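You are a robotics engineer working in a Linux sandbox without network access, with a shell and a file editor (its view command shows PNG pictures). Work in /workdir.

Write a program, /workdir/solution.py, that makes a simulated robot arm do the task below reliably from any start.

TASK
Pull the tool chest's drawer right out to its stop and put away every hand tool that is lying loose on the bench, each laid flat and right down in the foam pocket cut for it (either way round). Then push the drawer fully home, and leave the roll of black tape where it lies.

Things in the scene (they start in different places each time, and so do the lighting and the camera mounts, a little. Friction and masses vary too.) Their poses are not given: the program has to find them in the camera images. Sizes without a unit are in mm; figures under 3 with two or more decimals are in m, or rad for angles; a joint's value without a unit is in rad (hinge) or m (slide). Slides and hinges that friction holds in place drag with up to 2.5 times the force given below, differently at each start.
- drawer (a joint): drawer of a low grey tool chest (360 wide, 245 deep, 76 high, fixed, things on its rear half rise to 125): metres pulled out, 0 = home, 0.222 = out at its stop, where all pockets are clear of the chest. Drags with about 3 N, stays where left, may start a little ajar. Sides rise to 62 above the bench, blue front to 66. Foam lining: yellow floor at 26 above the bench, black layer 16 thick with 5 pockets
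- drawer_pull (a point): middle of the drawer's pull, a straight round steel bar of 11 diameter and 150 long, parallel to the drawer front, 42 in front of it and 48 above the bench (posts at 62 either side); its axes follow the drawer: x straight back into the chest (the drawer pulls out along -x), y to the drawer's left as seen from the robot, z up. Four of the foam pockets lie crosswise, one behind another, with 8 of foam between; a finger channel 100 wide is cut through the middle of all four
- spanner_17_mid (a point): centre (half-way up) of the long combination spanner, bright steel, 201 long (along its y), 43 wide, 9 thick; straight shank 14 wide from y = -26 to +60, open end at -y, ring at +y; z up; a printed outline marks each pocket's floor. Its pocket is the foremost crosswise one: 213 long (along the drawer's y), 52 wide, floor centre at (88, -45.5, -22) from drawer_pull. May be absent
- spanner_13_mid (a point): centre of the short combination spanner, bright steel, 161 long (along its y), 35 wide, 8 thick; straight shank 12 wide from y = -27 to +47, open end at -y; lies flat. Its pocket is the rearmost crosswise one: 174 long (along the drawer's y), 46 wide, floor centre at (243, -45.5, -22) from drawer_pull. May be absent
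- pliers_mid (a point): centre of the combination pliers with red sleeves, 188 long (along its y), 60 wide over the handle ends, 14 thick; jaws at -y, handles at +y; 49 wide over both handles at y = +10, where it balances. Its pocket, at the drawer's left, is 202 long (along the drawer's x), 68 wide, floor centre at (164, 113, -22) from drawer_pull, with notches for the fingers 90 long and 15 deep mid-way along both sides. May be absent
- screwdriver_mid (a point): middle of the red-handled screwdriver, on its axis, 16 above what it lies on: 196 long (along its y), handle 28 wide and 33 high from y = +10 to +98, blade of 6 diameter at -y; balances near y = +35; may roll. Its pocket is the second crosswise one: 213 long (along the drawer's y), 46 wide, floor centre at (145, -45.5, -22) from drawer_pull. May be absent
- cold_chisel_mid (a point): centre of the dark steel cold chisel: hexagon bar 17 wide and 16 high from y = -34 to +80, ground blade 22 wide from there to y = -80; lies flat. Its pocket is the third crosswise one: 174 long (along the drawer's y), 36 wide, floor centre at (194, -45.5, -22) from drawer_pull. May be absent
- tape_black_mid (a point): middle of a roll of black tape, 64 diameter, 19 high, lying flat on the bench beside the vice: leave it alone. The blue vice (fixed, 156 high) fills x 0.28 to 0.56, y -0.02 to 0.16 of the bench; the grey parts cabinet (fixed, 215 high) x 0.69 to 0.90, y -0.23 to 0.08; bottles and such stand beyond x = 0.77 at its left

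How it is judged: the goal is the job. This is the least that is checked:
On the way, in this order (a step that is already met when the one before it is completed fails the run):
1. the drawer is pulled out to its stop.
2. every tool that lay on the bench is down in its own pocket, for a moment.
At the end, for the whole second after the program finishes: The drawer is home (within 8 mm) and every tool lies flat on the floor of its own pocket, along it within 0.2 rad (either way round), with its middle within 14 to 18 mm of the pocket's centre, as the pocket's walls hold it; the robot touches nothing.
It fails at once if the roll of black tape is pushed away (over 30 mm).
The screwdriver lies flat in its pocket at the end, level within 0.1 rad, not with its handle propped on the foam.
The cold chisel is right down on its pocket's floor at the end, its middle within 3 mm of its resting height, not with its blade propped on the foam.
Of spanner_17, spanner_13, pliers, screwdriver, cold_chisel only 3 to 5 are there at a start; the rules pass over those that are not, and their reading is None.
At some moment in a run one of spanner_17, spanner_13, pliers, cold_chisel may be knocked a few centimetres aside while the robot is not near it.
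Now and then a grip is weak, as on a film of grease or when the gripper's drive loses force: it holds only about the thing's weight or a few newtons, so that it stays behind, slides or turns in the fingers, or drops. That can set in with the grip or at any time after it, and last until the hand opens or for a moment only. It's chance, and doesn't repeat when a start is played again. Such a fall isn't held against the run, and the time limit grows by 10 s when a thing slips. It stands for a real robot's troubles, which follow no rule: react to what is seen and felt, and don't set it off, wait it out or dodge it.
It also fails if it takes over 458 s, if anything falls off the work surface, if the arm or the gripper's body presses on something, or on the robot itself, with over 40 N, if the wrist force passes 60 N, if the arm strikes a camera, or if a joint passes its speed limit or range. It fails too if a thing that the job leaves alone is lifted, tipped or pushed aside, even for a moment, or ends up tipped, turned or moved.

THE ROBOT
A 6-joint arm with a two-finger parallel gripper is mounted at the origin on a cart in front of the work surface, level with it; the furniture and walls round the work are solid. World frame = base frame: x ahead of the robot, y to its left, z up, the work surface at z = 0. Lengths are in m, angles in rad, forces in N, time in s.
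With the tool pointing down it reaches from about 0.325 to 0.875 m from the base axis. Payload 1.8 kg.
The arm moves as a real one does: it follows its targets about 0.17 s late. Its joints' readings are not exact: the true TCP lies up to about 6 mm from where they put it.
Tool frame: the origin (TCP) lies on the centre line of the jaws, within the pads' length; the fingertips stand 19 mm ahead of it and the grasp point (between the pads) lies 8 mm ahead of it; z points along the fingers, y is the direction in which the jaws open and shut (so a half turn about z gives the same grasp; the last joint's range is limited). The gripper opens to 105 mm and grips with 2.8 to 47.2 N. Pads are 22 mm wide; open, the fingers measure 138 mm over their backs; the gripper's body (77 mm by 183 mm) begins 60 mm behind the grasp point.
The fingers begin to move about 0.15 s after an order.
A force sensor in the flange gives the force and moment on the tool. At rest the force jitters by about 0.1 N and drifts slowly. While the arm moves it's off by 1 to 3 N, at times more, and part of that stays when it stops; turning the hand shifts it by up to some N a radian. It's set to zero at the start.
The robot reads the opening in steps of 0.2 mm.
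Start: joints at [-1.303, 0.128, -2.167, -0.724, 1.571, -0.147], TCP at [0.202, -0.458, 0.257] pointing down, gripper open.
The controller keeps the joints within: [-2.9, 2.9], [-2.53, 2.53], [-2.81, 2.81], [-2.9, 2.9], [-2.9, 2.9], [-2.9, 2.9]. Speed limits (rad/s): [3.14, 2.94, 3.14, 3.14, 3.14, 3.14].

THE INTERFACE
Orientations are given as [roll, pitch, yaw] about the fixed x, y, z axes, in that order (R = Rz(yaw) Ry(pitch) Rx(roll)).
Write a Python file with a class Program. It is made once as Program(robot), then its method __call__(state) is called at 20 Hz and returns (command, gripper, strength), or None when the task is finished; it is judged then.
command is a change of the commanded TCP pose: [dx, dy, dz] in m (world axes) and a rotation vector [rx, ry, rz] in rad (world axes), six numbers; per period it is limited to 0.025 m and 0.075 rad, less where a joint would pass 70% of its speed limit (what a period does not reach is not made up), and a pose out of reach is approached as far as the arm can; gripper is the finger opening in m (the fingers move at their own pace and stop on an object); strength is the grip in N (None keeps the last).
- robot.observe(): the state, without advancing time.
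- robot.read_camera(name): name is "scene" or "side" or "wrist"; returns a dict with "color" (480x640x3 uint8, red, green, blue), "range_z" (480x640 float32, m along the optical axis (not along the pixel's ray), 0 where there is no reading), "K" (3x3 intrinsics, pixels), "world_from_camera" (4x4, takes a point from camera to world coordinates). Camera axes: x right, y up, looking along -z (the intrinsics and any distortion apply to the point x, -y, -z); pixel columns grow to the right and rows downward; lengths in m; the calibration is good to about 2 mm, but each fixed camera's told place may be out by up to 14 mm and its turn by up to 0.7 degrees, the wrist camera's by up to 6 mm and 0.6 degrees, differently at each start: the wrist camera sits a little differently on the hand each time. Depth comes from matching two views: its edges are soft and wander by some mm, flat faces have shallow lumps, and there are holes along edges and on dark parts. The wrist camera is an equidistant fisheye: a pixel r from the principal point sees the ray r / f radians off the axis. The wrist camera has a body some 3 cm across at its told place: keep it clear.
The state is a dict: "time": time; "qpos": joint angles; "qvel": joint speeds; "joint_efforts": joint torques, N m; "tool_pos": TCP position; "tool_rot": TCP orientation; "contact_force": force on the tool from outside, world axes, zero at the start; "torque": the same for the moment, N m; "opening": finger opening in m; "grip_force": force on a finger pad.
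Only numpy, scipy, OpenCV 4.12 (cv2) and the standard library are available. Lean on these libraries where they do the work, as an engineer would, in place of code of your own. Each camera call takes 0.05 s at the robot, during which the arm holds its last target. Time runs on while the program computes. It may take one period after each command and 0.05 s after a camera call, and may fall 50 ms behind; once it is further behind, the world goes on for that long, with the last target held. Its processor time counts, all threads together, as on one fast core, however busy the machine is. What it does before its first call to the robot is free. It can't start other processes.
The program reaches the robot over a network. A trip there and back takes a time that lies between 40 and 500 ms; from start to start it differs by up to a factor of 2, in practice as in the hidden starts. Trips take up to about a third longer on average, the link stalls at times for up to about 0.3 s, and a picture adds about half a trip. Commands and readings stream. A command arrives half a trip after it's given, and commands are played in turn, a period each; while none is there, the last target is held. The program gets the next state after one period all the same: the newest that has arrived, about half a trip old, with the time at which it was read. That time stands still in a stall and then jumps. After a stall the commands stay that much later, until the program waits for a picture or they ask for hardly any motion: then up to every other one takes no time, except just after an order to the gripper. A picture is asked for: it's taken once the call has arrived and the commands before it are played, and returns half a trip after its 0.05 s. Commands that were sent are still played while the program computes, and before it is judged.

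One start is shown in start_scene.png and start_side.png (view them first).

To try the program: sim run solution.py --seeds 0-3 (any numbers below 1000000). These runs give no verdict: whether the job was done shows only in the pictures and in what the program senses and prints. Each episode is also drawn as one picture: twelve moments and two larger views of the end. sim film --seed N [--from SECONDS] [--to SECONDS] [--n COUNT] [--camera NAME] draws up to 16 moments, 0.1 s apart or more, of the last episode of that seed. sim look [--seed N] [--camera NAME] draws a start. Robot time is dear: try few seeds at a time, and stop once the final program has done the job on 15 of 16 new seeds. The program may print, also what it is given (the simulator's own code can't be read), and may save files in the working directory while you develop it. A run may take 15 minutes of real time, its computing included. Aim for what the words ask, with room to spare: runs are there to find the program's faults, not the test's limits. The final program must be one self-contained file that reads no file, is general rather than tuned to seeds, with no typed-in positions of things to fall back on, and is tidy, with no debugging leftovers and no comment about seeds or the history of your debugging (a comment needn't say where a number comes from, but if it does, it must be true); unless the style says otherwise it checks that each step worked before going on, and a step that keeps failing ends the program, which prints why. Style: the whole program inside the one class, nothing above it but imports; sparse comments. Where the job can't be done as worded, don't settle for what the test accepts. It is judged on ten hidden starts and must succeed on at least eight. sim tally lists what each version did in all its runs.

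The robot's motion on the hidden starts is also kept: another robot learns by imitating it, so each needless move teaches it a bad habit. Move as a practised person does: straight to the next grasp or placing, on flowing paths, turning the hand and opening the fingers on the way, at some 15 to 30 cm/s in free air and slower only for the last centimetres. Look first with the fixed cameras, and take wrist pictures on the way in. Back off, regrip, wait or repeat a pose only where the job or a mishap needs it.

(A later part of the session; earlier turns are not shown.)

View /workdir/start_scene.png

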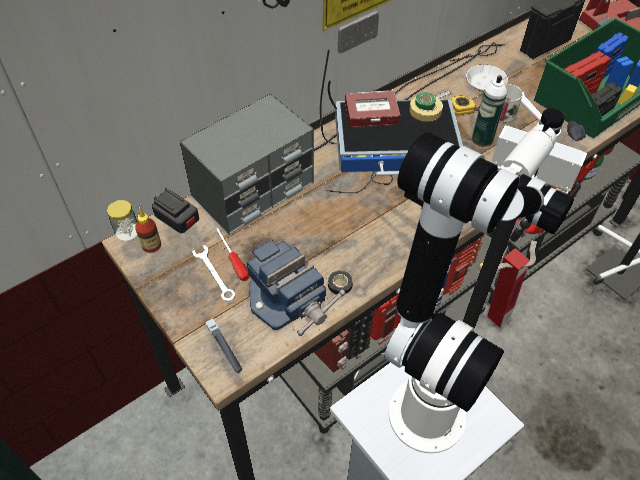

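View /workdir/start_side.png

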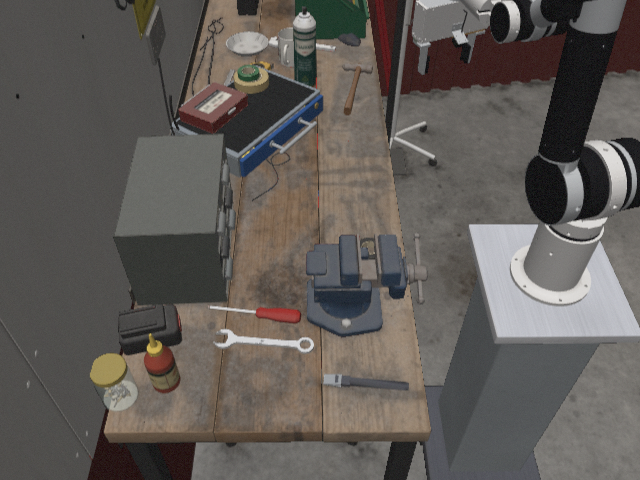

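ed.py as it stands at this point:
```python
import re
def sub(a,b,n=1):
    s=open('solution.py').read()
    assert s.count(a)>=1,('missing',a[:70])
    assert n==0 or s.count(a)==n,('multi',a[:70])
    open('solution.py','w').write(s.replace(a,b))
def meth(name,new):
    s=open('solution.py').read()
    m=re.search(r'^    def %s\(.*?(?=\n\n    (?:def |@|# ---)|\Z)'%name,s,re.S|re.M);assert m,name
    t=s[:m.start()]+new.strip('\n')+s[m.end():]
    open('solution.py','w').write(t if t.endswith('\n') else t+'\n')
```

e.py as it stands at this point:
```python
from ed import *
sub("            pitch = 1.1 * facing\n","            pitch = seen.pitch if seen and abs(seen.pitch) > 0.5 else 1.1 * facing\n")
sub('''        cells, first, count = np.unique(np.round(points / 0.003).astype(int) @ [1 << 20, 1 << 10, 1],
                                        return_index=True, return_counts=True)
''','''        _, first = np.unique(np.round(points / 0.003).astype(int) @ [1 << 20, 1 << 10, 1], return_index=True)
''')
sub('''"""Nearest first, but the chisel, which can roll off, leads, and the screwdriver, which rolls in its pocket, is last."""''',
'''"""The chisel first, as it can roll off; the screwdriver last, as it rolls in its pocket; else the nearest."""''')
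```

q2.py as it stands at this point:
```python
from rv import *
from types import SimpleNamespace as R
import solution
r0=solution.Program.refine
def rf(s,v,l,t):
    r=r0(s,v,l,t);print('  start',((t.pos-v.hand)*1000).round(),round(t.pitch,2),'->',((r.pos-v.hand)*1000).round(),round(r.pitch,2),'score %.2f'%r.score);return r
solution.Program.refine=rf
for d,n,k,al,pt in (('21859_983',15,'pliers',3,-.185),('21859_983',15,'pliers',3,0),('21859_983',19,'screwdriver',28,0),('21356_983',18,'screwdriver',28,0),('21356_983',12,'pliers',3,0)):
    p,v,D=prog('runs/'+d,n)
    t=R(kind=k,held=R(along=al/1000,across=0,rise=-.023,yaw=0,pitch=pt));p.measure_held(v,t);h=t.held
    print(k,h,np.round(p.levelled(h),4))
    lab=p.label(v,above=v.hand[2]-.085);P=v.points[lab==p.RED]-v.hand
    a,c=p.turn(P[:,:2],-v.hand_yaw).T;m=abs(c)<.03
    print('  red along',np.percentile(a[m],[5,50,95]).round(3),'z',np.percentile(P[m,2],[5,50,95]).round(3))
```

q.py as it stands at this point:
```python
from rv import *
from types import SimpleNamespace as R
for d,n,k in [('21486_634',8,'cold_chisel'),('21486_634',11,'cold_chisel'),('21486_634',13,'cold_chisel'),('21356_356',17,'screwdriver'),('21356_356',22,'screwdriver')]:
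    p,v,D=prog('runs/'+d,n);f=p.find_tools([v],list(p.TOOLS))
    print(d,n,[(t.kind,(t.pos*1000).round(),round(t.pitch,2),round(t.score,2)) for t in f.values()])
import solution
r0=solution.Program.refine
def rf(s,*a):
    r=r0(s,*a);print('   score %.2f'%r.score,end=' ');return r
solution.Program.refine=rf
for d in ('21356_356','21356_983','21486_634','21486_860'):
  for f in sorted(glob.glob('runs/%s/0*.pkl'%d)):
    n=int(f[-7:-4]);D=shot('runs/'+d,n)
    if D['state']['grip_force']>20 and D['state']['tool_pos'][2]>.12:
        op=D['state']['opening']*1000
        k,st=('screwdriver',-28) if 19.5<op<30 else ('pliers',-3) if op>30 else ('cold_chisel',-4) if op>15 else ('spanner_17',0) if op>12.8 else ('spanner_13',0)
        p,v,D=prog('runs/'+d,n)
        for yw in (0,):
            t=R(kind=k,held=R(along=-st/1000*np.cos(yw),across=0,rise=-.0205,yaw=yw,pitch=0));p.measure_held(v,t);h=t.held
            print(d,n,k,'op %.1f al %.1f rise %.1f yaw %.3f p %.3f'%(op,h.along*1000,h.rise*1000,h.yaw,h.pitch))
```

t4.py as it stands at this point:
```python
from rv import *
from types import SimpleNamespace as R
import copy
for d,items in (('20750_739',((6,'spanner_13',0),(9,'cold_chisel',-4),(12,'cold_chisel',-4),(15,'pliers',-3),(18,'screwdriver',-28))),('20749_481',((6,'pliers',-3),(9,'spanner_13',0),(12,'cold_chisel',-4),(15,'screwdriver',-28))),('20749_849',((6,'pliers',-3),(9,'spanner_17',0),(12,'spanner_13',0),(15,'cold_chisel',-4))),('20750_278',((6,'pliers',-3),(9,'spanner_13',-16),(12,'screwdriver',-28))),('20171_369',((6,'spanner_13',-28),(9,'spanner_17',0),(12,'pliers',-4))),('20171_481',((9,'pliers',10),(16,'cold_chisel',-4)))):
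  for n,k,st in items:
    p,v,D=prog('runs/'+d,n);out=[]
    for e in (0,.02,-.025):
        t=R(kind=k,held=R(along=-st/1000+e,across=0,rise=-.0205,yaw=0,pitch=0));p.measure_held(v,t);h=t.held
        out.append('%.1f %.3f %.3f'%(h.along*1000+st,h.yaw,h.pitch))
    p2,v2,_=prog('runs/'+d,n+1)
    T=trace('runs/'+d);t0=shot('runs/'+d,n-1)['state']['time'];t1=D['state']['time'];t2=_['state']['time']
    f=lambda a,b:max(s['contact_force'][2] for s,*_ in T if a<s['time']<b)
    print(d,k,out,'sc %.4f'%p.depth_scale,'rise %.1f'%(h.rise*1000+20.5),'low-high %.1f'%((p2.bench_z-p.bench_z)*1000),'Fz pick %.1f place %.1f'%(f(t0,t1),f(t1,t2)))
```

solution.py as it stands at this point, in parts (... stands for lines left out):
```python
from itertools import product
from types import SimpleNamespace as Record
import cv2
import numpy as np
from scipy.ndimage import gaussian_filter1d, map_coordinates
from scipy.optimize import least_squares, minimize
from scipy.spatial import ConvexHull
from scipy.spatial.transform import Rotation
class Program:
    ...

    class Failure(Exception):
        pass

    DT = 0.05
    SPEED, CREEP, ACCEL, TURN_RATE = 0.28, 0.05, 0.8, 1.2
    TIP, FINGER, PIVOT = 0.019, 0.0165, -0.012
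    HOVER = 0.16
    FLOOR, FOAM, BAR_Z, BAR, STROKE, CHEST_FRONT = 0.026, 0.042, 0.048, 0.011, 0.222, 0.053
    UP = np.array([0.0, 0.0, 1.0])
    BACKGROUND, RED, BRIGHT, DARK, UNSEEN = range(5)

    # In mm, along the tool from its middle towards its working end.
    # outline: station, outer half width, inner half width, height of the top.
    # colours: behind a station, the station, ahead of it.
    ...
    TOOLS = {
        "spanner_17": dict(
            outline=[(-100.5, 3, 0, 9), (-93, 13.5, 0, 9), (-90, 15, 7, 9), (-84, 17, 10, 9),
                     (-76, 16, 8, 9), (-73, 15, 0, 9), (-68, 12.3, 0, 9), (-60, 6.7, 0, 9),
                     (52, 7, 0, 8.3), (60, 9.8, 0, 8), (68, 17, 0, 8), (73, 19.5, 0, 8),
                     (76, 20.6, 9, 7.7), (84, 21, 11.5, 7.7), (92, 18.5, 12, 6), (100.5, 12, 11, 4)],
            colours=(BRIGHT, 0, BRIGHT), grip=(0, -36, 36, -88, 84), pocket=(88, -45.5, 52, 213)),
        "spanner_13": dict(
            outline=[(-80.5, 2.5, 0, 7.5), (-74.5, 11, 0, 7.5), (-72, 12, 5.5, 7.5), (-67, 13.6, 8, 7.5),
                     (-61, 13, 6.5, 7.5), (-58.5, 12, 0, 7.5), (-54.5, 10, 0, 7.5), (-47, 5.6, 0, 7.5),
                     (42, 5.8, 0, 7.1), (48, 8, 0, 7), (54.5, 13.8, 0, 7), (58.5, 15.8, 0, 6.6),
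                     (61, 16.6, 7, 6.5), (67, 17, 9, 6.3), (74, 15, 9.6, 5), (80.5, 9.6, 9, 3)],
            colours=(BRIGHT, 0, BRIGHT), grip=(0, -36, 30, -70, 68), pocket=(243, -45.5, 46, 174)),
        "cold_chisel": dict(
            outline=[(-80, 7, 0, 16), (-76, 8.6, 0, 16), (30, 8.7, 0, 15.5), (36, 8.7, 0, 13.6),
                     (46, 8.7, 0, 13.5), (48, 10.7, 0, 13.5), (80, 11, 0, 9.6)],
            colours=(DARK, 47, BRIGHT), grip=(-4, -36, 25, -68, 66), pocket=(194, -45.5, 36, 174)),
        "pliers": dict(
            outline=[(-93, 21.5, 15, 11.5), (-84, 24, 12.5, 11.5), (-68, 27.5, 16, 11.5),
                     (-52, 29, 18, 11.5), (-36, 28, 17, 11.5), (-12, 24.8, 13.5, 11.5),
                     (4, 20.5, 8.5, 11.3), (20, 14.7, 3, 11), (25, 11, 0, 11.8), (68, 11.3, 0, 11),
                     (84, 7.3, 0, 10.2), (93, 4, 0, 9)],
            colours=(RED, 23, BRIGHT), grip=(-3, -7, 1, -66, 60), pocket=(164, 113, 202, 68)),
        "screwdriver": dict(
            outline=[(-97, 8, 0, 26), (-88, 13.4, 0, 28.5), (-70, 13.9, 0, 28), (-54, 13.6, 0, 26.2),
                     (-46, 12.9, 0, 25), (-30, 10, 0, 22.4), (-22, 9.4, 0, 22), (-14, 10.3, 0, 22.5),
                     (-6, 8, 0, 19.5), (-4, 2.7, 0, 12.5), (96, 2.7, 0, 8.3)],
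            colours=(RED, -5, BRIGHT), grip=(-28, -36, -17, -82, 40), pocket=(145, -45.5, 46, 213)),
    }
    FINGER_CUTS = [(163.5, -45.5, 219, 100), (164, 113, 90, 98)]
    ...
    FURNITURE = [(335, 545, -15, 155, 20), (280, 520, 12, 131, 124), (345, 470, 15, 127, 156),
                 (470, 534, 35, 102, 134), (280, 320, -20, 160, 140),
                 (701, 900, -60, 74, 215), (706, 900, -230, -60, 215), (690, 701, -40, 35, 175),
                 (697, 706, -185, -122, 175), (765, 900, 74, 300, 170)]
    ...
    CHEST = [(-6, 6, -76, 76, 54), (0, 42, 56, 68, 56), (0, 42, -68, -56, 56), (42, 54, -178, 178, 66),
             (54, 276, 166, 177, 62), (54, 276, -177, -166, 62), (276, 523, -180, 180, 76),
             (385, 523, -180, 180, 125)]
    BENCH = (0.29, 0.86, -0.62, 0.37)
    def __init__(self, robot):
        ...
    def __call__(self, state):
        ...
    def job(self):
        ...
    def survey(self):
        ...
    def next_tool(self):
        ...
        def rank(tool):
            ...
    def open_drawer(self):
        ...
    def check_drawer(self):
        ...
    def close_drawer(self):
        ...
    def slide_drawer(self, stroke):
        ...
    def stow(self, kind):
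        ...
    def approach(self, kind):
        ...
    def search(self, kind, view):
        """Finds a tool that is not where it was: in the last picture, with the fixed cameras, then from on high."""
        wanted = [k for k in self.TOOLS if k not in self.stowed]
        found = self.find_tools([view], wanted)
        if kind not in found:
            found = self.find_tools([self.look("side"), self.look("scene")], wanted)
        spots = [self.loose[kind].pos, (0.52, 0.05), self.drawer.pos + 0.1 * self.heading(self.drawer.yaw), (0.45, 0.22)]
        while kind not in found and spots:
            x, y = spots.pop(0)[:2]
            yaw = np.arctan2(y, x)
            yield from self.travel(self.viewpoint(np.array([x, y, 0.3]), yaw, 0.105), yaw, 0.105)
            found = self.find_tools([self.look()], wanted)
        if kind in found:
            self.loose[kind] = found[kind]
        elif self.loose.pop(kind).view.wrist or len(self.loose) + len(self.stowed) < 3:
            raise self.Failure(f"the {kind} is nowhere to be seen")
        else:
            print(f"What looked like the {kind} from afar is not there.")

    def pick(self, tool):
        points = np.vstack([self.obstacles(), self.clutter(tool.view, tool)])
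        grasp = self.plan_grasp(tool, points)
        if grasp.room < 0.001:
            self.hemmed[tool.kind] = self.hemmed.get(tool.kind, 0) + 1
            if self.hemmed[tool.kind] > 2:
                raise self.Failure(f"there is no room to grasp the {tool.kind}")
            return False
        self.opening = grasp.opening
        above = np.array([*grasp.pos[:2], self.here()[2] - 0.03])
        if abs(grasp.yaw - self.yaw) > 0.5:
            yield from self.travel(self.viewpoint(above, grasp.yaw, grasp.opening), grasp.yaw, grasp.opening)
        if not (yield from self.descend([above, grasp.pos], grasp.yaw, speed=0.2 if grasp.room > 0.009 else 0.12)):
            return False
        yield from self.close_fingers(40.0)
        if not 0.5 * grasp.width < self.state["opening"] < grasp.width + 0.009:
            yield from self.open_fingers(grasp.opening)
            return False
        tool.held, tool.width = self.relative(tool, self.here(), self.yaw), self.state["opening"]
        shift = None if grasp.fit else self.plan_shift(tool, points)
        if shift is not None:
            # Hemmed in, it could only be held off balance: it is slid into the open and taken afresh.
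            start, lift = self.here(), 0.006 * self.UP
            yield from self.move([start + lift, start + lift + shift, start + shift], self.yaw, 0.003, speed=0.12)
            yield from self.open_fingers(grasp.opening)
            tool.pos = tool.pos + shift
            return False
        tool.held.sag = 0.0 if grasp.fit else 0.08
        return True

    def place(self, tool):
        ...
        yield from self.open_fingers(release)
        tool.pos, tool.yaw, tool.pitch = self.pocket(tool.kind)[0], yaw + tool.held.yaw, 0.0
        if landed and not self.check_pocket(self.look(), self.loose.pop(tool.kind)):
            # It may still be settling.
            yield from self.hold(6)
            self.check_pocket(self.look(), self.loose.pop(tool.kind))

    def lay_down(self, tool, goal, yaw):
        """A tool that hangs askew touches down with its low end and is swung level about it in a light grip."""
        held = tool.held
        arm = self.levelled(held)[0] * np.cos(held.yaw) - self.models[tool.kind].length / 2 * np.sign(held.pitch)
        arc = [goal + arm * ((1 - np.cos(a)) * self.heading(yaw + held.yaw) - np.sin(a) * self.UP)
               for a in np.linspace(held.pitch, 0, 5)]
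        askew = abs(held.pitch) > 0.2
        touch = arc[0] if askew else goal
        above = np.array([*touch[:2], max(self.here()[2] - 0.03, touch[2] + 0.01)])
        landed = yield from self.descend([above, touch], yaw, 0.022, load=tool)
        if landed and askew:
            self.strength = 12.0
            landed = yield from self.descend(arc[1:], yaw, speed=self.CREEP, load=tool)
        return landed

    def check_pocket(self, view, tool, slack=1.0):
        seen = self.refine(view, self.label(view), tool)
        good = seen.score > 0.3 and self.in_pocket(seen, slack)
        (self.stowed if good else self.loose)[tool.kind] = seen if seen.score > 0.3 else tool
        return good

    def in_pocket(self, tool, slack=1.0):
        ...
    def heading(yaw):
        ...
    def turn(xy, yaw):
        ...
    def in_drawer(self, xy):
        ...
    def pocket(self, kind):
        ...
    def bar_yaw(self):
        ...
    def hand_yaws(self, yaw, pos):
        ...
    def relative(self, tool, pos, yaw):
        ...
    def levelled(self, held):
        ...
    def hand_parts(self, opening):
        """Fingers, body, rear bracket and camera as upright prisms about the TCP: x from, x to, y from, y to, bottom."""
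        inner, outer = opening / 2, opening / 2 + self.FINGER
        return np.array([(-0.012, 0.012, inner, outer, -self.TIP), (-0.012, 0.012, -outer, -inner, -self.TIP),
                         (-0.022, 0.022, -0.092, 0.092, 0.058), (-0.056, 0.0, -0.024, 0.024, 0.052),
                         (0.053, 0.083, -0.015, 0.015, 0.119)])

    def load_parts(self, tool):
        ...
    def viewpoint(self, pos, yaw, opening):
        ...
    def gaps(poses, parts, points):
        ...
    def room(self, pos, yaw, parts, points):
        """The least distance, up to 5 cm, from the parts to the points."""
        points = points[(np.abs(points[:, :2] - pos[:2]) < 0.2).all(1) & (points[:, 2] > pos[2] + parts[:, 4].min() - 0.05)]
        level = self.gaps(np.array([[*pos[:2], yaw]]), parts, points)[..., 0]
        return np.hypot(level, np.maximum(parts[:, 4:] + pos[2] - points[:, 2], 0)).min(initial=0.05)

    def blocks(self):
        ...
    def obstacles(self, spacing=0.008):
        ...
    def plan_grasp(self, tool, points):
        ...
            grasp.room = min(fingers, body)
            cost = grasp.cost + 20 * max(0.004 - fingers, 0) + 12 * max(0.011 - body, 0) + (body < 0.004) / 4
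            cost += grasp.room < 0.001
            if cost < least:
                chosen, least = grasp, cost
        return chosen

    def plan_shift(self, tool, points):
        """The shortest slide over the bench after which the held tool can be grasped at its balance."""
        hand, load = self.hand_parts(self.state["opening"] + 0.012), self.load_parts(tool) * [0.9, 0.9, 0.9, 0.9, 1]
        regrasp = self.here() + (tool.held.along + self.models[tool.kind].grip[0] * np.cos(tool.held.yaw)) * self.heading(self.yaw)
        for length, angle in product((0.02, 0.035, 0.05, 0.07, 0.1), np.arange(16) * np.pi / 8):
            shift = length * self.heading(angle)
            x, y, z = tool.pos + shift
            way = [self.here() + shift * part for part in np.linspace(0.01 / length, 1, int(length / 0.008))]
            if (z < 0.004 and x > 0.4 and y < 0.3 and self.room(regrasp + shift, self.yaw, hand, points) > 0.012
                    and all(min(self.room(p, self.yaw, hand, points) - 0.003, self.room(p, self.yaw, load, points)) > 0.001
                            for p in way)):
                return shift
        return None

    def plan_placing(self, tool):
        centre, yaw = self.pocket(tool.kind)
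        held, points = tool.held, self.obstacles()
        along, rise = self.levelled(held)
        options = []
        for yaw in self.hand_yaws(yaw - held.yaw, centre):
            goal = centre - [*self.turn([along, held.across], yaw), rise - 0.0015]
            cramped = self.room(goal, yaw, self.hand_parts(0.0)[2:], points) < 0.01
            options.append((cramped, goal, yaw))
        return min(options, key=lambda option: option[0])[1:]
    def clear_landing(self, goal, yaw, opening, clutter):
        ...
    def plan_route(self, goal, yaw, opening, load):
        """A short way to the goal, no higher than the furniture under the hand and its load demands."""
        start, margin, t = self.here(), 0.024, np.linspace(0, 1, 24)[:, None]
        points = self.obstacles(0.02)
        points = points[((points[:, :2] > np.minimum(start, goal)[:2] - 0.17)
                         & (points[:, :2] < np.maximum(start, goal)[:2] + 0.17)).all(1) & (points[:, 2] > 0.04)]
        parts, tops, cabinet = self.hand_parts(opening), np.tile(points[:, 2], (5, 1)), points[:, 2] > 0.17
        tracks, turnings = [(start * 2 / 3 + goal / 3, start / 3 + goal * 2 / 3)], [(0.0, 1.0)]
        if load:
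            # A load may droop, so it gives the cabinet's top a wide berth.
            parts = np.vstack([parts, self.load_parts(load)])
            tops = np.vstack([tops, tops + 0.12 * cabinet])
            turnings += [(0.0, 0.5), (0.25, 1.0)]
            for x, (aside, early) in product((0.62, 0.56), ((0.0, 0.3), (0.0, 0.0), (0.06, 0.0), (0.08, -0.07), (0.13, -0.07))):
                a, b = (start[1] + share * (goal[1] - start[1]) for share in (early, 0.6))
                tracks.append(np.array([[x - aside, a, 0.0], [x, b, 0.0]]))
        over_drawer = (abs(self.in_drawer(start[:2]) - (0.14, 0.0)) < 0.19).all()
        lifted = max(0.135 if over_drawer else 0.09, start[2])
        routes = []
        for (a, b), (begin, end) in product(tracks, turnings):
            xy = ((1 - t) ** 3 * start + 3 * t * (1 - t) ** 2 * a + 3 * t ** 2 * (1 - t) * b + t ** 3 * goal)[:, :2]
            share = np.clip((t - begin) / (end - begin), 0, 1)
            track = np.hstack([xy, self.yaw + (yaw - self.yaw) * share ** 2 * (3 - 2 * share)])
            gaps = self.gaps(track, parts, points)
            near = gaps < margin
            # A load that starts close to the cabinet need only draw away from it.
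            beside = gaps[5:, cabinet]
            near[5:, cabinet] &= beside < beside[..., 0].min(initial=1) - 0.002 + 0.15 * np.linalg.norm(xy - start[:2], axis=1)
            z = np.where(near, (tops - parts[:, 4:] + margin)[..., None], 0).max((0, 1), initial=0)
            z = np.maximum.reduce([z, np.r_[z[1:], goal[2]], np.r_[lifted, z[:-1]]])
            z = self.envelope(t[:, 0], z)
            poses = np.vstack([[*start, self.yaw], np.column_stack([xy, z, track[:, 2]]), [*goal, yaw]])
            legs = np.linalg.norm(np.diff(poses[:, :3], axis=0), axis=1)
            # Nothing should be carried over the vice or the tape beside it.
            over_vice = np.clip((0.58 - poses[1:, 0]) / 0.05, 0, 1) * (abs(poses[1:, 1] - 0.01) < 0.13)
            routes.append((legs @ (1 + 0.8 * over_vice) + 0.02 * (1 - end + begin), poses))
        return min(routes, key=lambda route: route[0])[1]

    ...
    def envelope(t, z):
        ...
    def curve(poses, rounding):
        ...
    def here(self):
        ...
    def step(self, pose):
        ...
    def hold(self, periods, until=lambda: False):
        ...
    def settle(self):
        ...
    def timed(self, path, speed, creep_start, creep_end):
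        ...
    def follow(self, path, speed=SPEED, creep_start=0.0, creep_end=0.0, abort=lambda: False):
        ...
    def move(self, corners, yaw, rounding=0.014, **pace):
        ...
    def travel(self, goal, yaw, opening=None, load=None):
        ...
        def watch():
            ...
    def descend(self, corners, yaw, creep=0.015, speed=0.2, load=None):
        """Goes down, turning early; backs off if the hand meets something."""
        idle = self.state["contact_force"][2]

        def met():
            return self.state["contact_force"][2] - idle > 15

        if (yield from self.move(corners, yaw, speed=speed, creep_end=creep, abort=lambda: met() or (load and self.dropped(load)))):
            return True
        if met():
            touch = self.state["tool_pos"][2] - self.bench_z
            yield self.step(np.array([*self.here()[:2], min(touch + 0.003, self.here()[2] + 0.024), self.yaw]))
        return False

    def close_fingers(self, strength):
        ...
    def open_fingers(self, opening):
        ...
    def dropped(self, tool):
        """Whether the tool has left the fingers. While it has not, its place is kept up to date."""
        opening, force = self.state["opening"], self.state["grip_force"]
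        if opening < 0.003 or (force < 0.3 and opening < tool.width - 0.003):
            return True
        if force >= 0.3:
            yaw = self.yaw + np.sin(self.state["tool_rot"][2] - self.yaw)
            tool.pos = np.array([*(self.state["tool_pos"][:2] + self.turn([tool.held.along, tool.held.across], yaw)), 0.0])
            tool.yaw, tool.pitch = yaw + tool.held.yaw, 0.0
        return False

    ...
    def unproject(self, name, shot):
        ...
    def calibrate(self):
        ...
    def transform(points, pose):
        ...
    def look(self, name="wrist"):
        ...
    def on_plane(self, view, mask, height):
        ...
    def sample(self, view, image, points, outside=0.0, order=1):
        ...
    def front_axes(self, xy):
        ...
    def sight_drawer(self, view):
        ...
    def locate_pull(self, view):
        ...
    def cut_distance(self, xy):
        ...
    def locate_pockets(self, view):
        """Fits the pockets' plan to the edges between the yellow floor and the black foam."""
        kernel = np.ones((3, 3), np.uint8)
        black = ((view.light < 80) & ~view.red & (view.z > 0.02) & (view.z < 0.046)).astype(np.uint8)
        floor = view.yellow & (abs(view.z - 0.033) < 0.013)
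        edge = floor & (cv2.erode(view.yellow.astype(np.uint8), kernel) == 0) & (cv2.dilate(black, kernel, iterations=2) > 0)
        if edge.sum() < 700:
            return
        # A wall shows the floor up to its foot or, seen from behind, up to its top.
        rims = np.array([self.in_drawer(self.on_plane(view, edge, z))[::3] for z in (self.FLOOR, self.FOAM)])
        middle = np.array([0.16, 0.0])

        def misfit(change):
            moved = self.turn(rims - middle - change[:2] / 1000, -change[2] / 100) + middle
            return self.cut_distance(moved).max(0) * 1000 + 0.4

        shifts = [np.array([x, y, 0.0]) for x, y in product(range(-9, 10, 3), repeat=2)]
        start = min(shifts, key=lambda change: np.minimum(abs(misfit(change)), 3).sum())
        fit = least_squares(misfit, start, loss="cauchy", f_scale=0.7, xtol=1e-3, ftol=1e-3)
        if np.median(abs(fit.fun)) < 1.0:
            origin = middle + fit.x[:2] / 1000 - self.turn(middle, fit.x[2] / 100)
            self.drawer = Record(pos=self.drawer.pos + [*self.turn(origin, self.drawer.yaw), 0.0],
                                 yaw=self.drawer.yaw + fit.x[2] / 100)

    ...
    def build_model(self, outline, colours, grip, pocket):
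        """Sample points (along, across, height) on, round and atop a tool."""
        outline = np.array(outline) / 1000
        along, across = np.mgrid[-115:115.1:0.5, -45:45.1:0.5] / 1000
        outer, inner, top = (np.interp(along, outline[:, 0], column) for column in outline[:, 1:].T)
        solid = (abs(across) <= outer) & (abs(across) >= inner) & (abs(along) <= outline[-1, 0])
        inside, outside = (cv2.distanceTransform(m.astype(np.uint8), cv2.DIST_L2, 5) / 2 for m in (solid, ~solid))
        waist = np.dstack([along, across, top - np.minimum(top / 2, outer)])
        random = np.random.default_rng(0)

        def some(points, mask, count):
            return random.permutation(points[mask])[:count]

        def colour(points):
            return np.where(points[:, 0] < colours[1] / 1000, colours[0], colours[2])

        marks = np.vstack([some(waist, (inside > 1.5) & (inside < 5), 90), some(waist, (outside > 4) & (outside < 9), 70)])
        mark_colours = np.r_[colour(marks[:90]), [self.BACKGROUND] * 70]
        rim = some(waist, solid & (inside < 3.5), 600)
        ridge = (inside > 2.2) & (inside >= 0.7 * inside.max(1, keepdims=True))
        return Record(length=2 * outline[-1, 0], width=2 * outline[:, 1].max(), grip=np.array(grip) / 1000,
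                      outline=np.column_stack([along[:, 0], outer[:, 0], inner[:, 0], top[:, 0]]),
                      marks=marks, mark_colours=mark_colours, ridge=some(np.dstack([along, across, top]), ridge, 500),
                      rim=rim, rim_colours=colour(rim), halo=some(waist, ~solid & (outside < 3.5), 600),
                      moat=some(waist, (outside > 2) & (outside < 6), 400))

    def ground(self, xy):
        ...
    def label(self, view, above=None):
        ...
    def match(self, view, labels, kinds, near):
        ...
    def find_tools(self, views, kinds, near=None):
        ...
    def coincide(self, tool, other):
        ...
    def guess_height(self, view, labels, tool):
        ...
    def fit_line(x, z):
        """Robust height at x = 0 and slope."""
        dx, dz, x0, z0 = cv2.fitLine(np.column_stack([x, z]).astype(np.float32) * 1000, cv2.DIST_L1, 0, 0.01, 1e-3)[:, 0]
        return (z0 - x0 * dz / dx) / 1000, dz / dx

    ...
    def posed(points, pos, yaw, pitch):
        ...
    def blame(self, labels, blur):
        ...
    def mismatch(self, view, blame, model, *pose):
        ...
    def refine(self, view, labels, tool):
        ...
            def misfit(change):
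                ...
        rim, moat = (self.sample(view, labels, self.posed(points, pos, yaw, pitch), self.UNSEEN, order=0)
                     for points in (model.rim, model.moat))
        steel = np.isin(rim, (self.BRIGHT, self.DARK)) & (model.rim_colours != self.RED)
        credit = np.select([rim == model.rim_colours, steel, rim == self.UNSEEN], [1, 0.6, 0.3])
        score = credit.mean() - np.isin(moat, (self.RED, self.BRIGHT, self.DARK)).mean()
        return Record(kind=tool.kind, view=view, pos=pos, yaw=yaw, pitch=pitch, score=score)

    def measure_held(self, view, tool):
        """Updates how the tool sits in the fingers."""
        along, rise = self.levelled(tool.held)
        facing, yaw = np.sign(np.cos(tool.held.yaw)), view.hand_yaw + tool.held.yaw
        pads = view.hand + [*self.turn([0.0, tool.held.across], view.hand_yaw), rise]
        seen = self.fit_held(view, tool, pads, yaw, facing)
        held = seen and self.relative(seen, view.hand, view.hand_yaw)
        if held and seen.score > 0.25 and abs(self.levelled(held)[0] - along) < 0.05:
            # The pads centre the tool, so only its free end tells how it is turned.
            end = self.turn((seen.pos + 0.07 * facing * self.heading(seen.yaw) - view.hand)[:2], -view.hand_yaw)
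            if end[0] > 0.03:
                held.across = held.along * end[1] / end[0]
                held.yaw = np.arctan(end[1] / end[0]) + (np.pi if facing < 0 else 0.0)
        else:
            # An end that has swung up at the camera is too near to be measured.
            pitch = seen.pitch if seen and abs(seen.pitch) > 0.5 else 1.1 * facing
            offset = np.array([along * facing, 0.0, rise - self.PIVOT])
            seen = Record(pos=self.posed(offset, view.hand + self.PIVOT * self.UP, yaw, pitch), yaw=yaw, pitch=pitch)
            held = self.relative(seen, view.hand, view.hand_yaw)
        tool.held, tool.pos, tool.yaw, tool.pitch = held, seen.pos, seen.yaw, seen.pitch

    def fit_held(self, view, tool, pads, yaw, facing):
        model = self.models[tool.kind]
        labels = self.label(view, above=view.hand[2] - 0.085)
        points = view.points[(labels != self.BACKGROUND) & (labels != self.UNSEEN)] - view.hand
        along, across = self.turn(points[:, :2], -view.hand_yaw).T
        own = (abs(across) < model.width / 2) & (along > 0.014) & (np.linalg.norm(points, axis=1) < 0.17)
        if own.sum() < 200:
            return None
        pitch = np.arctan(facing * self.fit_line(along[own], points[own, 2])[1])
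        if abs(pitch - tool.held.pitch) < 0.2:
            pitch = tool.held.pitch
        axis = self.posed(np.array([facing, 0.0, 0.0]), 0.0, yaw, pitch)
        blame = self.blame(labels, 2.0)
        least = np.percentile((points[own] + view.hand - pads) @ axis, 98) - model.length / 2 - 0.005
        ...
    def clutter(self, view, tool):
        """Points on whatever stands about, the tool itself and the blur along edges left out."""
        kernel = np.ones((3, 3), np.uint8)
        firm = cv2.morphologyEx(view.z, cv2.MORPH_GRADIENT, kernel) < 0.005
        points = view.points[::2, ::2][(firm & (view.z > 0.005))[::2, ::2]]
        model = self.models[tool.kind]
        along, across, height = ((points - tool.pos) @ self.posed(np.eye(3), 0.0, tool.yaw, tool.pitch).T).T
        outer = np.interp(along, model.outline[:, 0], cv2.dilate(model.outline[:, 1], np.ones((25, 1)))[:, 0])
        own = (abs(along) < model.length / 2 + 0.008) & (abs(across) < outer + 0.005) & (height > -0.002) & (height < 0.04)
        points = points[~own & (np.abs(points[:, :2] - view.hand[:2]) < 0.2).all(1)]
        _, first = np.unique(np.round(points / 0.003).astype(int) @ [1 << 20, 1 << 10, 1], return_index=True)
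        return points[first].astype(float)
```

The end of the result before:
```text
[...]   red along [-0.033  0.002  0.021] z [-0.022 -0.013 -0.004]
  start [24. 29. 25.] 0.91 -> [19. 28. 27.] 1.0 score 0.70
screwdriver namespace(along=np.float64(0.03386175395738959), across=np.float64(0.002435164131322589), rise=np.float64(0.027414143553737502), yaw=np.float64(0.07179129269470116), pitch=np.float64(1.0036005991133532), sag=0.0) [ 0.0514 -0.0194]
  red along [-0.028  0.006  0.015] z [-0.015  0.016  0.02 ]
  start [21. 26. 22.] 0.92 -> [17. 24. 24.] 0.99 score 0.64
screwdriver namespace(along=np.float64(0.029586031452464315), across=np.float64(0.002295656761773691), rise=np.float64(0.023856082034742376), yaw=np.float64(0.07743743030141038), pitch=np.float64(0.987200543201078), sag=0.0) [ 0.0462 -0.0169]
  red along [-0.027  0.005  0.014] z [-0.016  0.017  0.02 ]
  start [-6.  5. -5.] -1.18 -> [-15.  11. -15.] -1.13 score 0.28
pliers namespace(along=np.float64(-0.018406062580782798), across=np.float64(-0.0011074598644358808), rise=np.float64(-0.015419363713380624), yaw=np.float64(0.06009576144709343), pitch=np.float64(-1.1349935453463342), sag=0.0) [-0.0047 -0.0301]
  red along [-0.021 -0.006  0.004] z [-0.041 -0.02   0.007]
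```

```bash
cd /workdir && cat > e.py <<'E'
from ed import *
meth('measure_held','''
    def measure_held(self, view, tool):
        """Updates how the tool sits in the fingers."""
        model, held = self.models[tool.kind], tool.held
        labels = self.label(view, above=view.hand[2] - 0.085)
        points = view.points[(labels != self.BACKGROUND) & (labels != self.UNSEEN)] - view.hand
        along, across = self.turn(points[:, :2], -view.hand_yaw).T
        own = (abs(across) < model.width / 2) & (np.linalg.norm(points, axis=1) < 0.17)
        if own.sum() < 200:
            return
        ahead = own & (along > 0.022)
        facing, yaw = np.sign(np.cos(held.yaw)), view.hand_yaw + held.yaw
        if ahead.sum() > 200:
            height, slope = self.fit_line(along[ahead], points[ahead, 2])
            ahead &= abs(points[:, 2] - height - slope * along) < 0.012
            pitch = facing * np.arctan(slope)
        else:
            pitch = facing * 1.15 * np.sign(np.median(points[own, 2]) - self.PIVOT)
        if abs(pitch - held.pitch) < 0.2:
            pitch = held.pitch
        station, rise = self.levelled(held)
        offset = np.array([station, held.across, 0.0]) * facing + (rise - self.PIVOT) * self.UP
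        tool.pos, tool.yaw, tool.pitch = self.posed(offset, view.hand + self.PIVOT * self.UP, yaw, pitch), yaw, pitch
        tool.held = self.relative(tool, view.hand, view.hand_yaw)
        if abs(pitch) < self.STEEP and ahead.sum() > 200:
            self.fit_held(view, labels, tool, points[ahead] + view.hand)

    def fit_held_(self):
        pass
''')
meth('fit_held','''
    def fit_held(self, view, labels, tool, points):
        """Finds how far the held tool has slid from the outline of its free end, to which the points belong."""
        model, facing = self.models[tool.kind], np.sign(np.cos(tool.held.yaw))
        axis = self.posed(np.array([facing, 0.0, 0.0]), 0.0, tool.yaw, tool.pitch)
        blame = self.blame(labels, 2.0)
        least = np.percentile((points - tool.pos) @ axis, 98) - model.length / 2 - 0.008
        pos = min((tool.pos + shift * axis for shift in least + np.arange(0, 0.05, 0.003)),
                  key=lambda pos: self.mismatch(view, blame, model, pos, tool.yaw, tool.pitch))
        seen = self.refine(view, labels, Record(kind=tool.kind, pos=pos, yaw=tool.yaw, pitch=tool.pitch))
        if seen.score < 0.32 or np.linalg.norm(seen.pos - pos) > 0.025:
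            return
        tool.pos, tool.yaw, tool.pitch = seen.pos, seen.yaw, seen.pitch
        held = tool.held = self.relative(seen, view.hand, view.hand_yaw)
        # The pads centre the tool, so only its free end tells how it is turned.
        end = self.turn((seen.pos + 0.07 * facing * self.heading(seen.yaw) - view.hand)[:2], -view.hand_yaw)
        if end[0] > 0.03:
            held.across = held.along * end[1] / end[0]
            held.yaw = np.arctan(end[1] / end[0]) + (np.pi if facing < 0 else 0.0)
''')
sub('''    def fit_held_(self):
        pass

''','')
sub("    HOVER = 0.16\n","    HOVER, STEEP = 0.16, 0.75\n")
meth('lay_down','''
    def lay_down(self, tool, goal, yaw):
        """A tool that hangs askew touches down with its low end and is swung level about it in a light grip."""
        held = tool.held
        askew, axis = abs(held.pitch) > 0.2, self.heading(yaw + held.yaw)
        arm = self.levelled(held)[0] * np.cos(held.yaw) - self.models[tool.kind].length / 2 * np.sign(held.pitch)
        arc = [goal + (arm * (1 - np.cos(a)) + 0.02 * np.sin(a)) * axis - arm * np.sin(a) * self.UP
               for a in np.linspace(held.pitch * askew, 0, 5)]
        above = np.array([*arc[0][:2], max(self.here()[2] - 0.03, arc[0][2] + 0.01)])
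        if abs(held.pitch) > self.STEEP:
            self.strength = 12.0
        landed = yield from self.descend([above, arc[0]], yaw, 0.04 if askew else 0.022, load=tool)
        if landed and askew:
            self.strength = 12.0
            landed = yield from self.descend(arc[1:], yaw, speed=self.CREEP, load=tool)
        return landed
''')
sub('''        spots = [self.loose[kind].pos, (0.52, 0.05), self.drawer.pos + 0.1 * self.heading(self.drawer.yaw), (0.45, 0.22)]
''','''        over_drawer = self.drawer.pos + 0.1 * self.heading(self.drawer.yaw)
        spots = [self.loose[kind].pos, (0.52, 0.05), over_drawer, (0.45, 0.22)]
''')
sub('''"""Fingers, body, rear bracket and camera as upright prisms about the TCP: x from, x to, y from, y to, bottom."""''','''"""Fingers, body, rear bracket and camera as prisms about the TCP: x from, x to, y from, y to, bottom."""''')
sub('''        points = points[(np.abs(points[:, :2] - pos[:2]) < 0.2).all(1) & (points[:, 2] > pos[2] + parts[:, 4].min() - 0.05)]
''','''        lowest = pos[2] + parts[:, 4].min()
        points = points[(np.abs(points[:, :2] - pos[:2]) < 0.2).all(1) & (points[:, 2] > lowest - 0.05)]
''')
meth('plan_shift','''
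    def plan_shift(self, tool, points):
        """The shortest slide over the bench after which the held tool can be grasped at its balance."""
        hand, load = self.hand_parts(self.state["opening"] + 0.012), self.load_parts(tool) * [0.9, 0.9, 0.9, 0.9, 1]
        balance = tool.held.along + self.models[tool.kind].grip[0] * np.cos(tool.held.yaw)
        regrasp = self.here() + balance * self.heading(self.yaw)

        def free(pos):
            return self.room(pos, self.yaw, hand, points) > 0.004 and self.room(pos, self.yaw, load, points) > 0.001

        for length, angle in product((0.02, 0.035, 0.05, 0.07, 0.1), np.arange(16) * np.pi / 8):
            shift = length * self.heading(angle)
            x, y, z = tool.pos + shift
            way = [self.here() + shift * part for part in np.linspace(0.01 / length, 1, int(length / 0.008))]
            if (z < 0.004 and x > 0.4 and y < 0.3 and self.room(regrasp + shift, self.yaw, hand, points) > 0.012
                    and all(map(free, way))):
                return shift
        return None
''')
sub('''            for x, (aside, early) in product((0.62, 0.56), ((0.0, 0.3), (0.0, 0.0), (0.06, 0.0), (0.08, -0.07), (0.13, -0.07))):
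''','''            bows = (0.0, 0.3), (0.0, 0.0), (0.06, 0.0), (0.08, -0.07), (0.13, -0.07)
            for x, (aside, early) in product((0.62, 0.56), bows):
''')
sub('''            beside = gaps[5:, cabinet]
            near[5:, cabinet] &= beside < beside[..., 0].min(initial=1) - 0.002 + 0.15 * np.linalg.norm(xy - start[:2], axis=1)
''','''            beside, gone = gaps[5:, cabinet], np.linalg.norm(xy - start[:2], axis=1)
            near[5:, cabinet] &= beside < beside[..., 0].min(initial=1) - 0.002 + 0.15 * gone
''')
sub('''        if (yield from self.move(corners, yaw, speed=speed, creep_end=creep, abort=lambda: met() or (load and self.dropped(load)))):
''','''        if (yield from self.move(corners, yaw, speed=speed, creep_end=creep,
                                 abort=lambda: met() or (load and self.dropped(load)))):
''')
sub('''            tool.pos = np.array([*(self.state["tool_pos"][:2] + self.turn([tool.held.along, tool.held.across], yaw)), 0.0])
            tool.yaw, tool.pitch = yaw + tool.held.yaw, 0.0
''','''            xy = self.state["tool_pos"][:2] + self.turn([tool.held.along, tool.held.across], yaw)
            tool.pos, tool.yaw, tool.pitch = np.array([*xy, 0.0]), yaw + tool.held.yaw, 0.0
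''')
sub('''        edge = floor & (cv2.erode(view.yellow.astype(np.uint8), kernel) == 0) & (cv2.dilate(black, kernel, iterations=2) > 0)
''','''        edge = floor & (cv2.erode(view.yellow.astype(np.uint8), kernel) == 0)
        edge &= cv2.dilate(black, kernel, iterations=2) > 0
''')
sub('''        marks = np.vstack([some(waist, (inside > 1.5) & (inside < 5), 90), some(waist, (outside > 4) & (outside < 9), 70)])
''','''        marks = np.vstack([some(waist, (inside > 1.5) & (inside < 5), 90),
                           some(waist, (outside > 4) & (outside < 9), 70)])
''')
sub('''        dx, dz, x0, z0 = cv2.fitLine(np.column_stack([x, z]).astype(np.float32) * 1000, cv2.DIST_L1, 0, 0.01, 1e-3)[:, 0]
''','''        millimetres = np.column_stack([x, z]).astype(np.float32) * 1000
        dx, dz, x0, z0 = cv2.fitLine(millimetres, cv2.DIST_L1, 0, 0.01, 1e-3)[:, 0]
''')
sub('''        own = (abs(along) < model.length / 2 + 0.008) & (abs(across) < outer + 0.005) & (height > -0.002) & (height < 0.04)
''','''        own = (abs(along) < model.length / 2 + 0.008) & (abs(across) < outer + 0.005) & (abs(height - 0.019) < 0.021)
''')
E
python3 e.py; python3 q2.py; python3 q.py | tail -15;python3 t4.py | cut -c1-100
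```

```text
  start [  1.  -1. -23.] -0.18 -> [  2.  -2. -24.] -0.24 score 0.66
pliers namespace(along=np.float64(0.0024018836458544208), across=np.float64(8.683574813169591e-06), rise=np.float64(-0.023836181578711618), yaw=np.float64(0.0036153029292160777), pitch=np.float32(-0.24440335), sag=0.0) [ 0.0052 -0.0229]
  red along [-0.033  0.002  0.021] z [-0.022 -0.013 -0.004]
  start [  2.  -2. -24.] -0.28 -> [  2.  -2. -24.] -0.24 score 0.66
pliers namespace(along=np.float64(0.002400366929195581), across=np.float64(6.6778703829780575e-06), rise=np.float64(-0.02387233095381308), yaw=np.float64(0.002782013480411548), pitch=np.float64(-0.24329158896580338), sag=0.0) [ 0.0052 -0.0229]
  red along [-0.033  0.002  0.021] z [-0.022 -0.013 -0.004]
screwdriver namespace(along=np.float64(0.026657001507783926), across=np.float64(-2.1939322581848606e-17), rise=np.float64(0.0019428931938104133), yaw=np.float64(0.0), pitch=np.float64(0.856249213218689), sag=0.0) [ 0.028 -0.023]
  red along [-0.028  0.006  0.015] z [-0.015  0.016  0.02 ]
screwdriver namespace(along=np.float64(0.02633518098063455), across=np.float64(6.5999206749011106e-18), rise=np.float64(0.002541603856425989), yaw=np.float64(0.0), pitch=np.float64(0.8788444399833679), sag=0.0) [ 0.028 -0.023]
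  red along [-0.027  0.005  0.014] z [-0.016  0.017  0.02 ]
pliers namespace(along=np.float64(-0.009150294259760664), across=np.float64(2.0005636878741395e-18), rise=np.float64(-0.018802360984231242), yaw=np.float64(0.0), pitch=np.float64(-1.1977823972702026), sag=0.0) [ 0.003 -0.023]
  red along [-0.021 -0.006  0.004] z [-0.041 -0.02   0.007]
   score 0.61 21356_356 6 cold_chisel op 16.7 al 3.6 rise -20.4 yaw -0.004 p -0.002
   score 0.55 21356_356 9 spanner_13 op 10.5 al 0.1 rise -20.6 yaw -0.002 p 0.000
   score 0.60 21356_356 12 spanner_17 op 13.7 al 1.2 rise -20.5 yaw -0.002 p -0.001
   score 0.30 21356_356 15 screwdriver op 25.1 al 25.2 rise -26.9 yaw 0.000 p -0.239
   score 0.63 21356_983 6 cold_chisel op 16.7 al 2.4 rise -21.1 yaw -0.008 p -0.002
   score 0.55 21356_983 9 spanner_13 op 10.5 al -0.3 rise -20.7 yaw -0.010 p -0.003
21356_983 12 pliers op 44.8 al -6.8 rise -17.9 yaw 0.000 p -1.198
   score 0.30 21356_983 15 screwdriver op 24.7 al 28.0 rise -20.5 yaw 0.000 p 0.000
21356_983 18 screwdriver op 25.1 al 24.4 rise 4.1 yaw 0.000 p 0.879
   score 0.74 21356_983 21 screwdriver op 25.3 al 26.6 rise -28.7 yaw -0.013 p -0.211
   score 0.75 21486_634 6 cold_chisel op 16.7 al 48.8 rise -21.5 yaw -0.005 p -0.009
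   score 0.80 21486_860 6 cold_chisel op 16.7 al 48.0 rise -20.8 yaw -0.010 p -0.005
   score 0.30 21486_860 10 screwdriver op 28.3 al 28.0 rise -20.5 yaw 0.000 p 0.000
   score 0.54 21486_860 13 spanner_17 op 13.5 al -24.9 rise -20.6 yaw -0.000 p 0.005
   score 0.30 21486_860 16 spanner_13 op 4.8 al 0.0 rise -20.5 yaw 0.000 p 0.000
20750_739 spanner_13 ['-0.2 -0.001 0.001', '-0.2 -0.001 0.001', '-0.2 -0.001 0.001'] sc 0.9948 rise 
20750_739 cold_chisel ['-2.4 -0.004 -0.003', '-2.4 -0.004 -0.003', '-2.4 -0.004 -0.003'] sc 0.9948 r
20750_739 cold_chisel ['-1.1 -0.000 -0.113', '-1.1 -0.000 -0.113', '-1.1 -0.000 -0.113'] sc 0.9948 r
20750_739 pliers ['1.5 -0.000 -0.023', '1.5 -0.000 -0.023', '1.5 -0.000 -0.023'] sc 0.9948 rise 1.2 
20750_739 screwdriver ['2.3 0.010 0.008', '2.3 0.010 0.008', '2.3 0.010 0.008'] sc 0.9948 rise 1.3 l
20749_481 pliers ['-1.9 0.004 -0.022', '-1.9 0.004 -0.022', '-1.9 0.004 -0.022'] sc 1.0024 rise 0.1 
20749_481 spanner_13 ['-0.3 -0.007 -0.004', '-0.3 -0.007 -0.004', '-0.3 -0.007 -0.004'] sc 1.0024 ri
20749_481 cold_chisel ['0.1 -0.005 -0.006', '0.1 -0.005 -0.006', '0.1 -0.005 -0.006'] sc 1.0024 rise
20749_481 screwdriver ['-4.8 -0.012 0.005', '-4.8 -0.012 0.005', '-4.8 -0.012 0.005'] sc 1.0024 rise
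20749_849 pliers ['0.4 0.009 -0.027', '0.4 0.009 -0.027', '0.4 0.009 -0.027'] sc 1.0088 rise -1.4 lo
20749_849 spanner_17 ['-0.7 -0.001 0.001', '-0.7 -0.001 0.001', '-0.7 -0.001 0.001'] sc 1.0088 rise 
20749_849 spanner_13 ['1.2 0.003 -0.004', '1.2 0.003 -0.004', '1.2 0.003 -0.004'] sc 1.0088 rise -1.
20749_849 cold_chisel ['-0.1 0.002 -0.001', '-0.1 0.002 -0.001', '-0.1 0.002 -0.001'] sc 1.0088 rise
20750_278 pliers ['0.6 0.004 -0.008', '0.6 0.004 -0.008', '0.6 0.004 -0.008'] sc 0.9940 rise 1.7 low
20750_278 spanner_13 ['0.0 -0.002 -0.004', '0.0 -0.002 -0.004', '0.0 -0.002 -0.004'] sc 0.9940 rise 
20750_278 screwdriver ['1.3 0.002 0.007', '1.3 0.002 0.007', '1.3 0.002 0.007'] sc 0.9940 rise 2.2 l
20171_369 spanner_13 ['-0.3 -0.005 -0.006', '-0.3 -0.005 -0.006', '-0.3 -0.005 -0.006'] sc 0.9926 ri
20171_369 spanner_17 ['-0.6 -0.002 -0.000', '-0.6 -0.002 -0.000', '-0.6 -0.002 -0.000'] sc 0.9926 ri
20171_369 pliers ['2.5 -0.026 -0.022', '2.5 -0.026 -0.022', '2.5 -0.026 -0.022'] sc 0.9926 rise 2.0 
20171_481 pliers ['0.6 -0.016 0.516', '0.6 -0.016 0.516', '0.6 -0.016 0.516'] sc 1.0024 rise -1.1 lo
20171_481 cold_chisel ['3.0 -0.008 -0.005', '3.0 -0.008 -0.005', '3.0 -0.008 -0.005'] sc 1.0024 rise
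```

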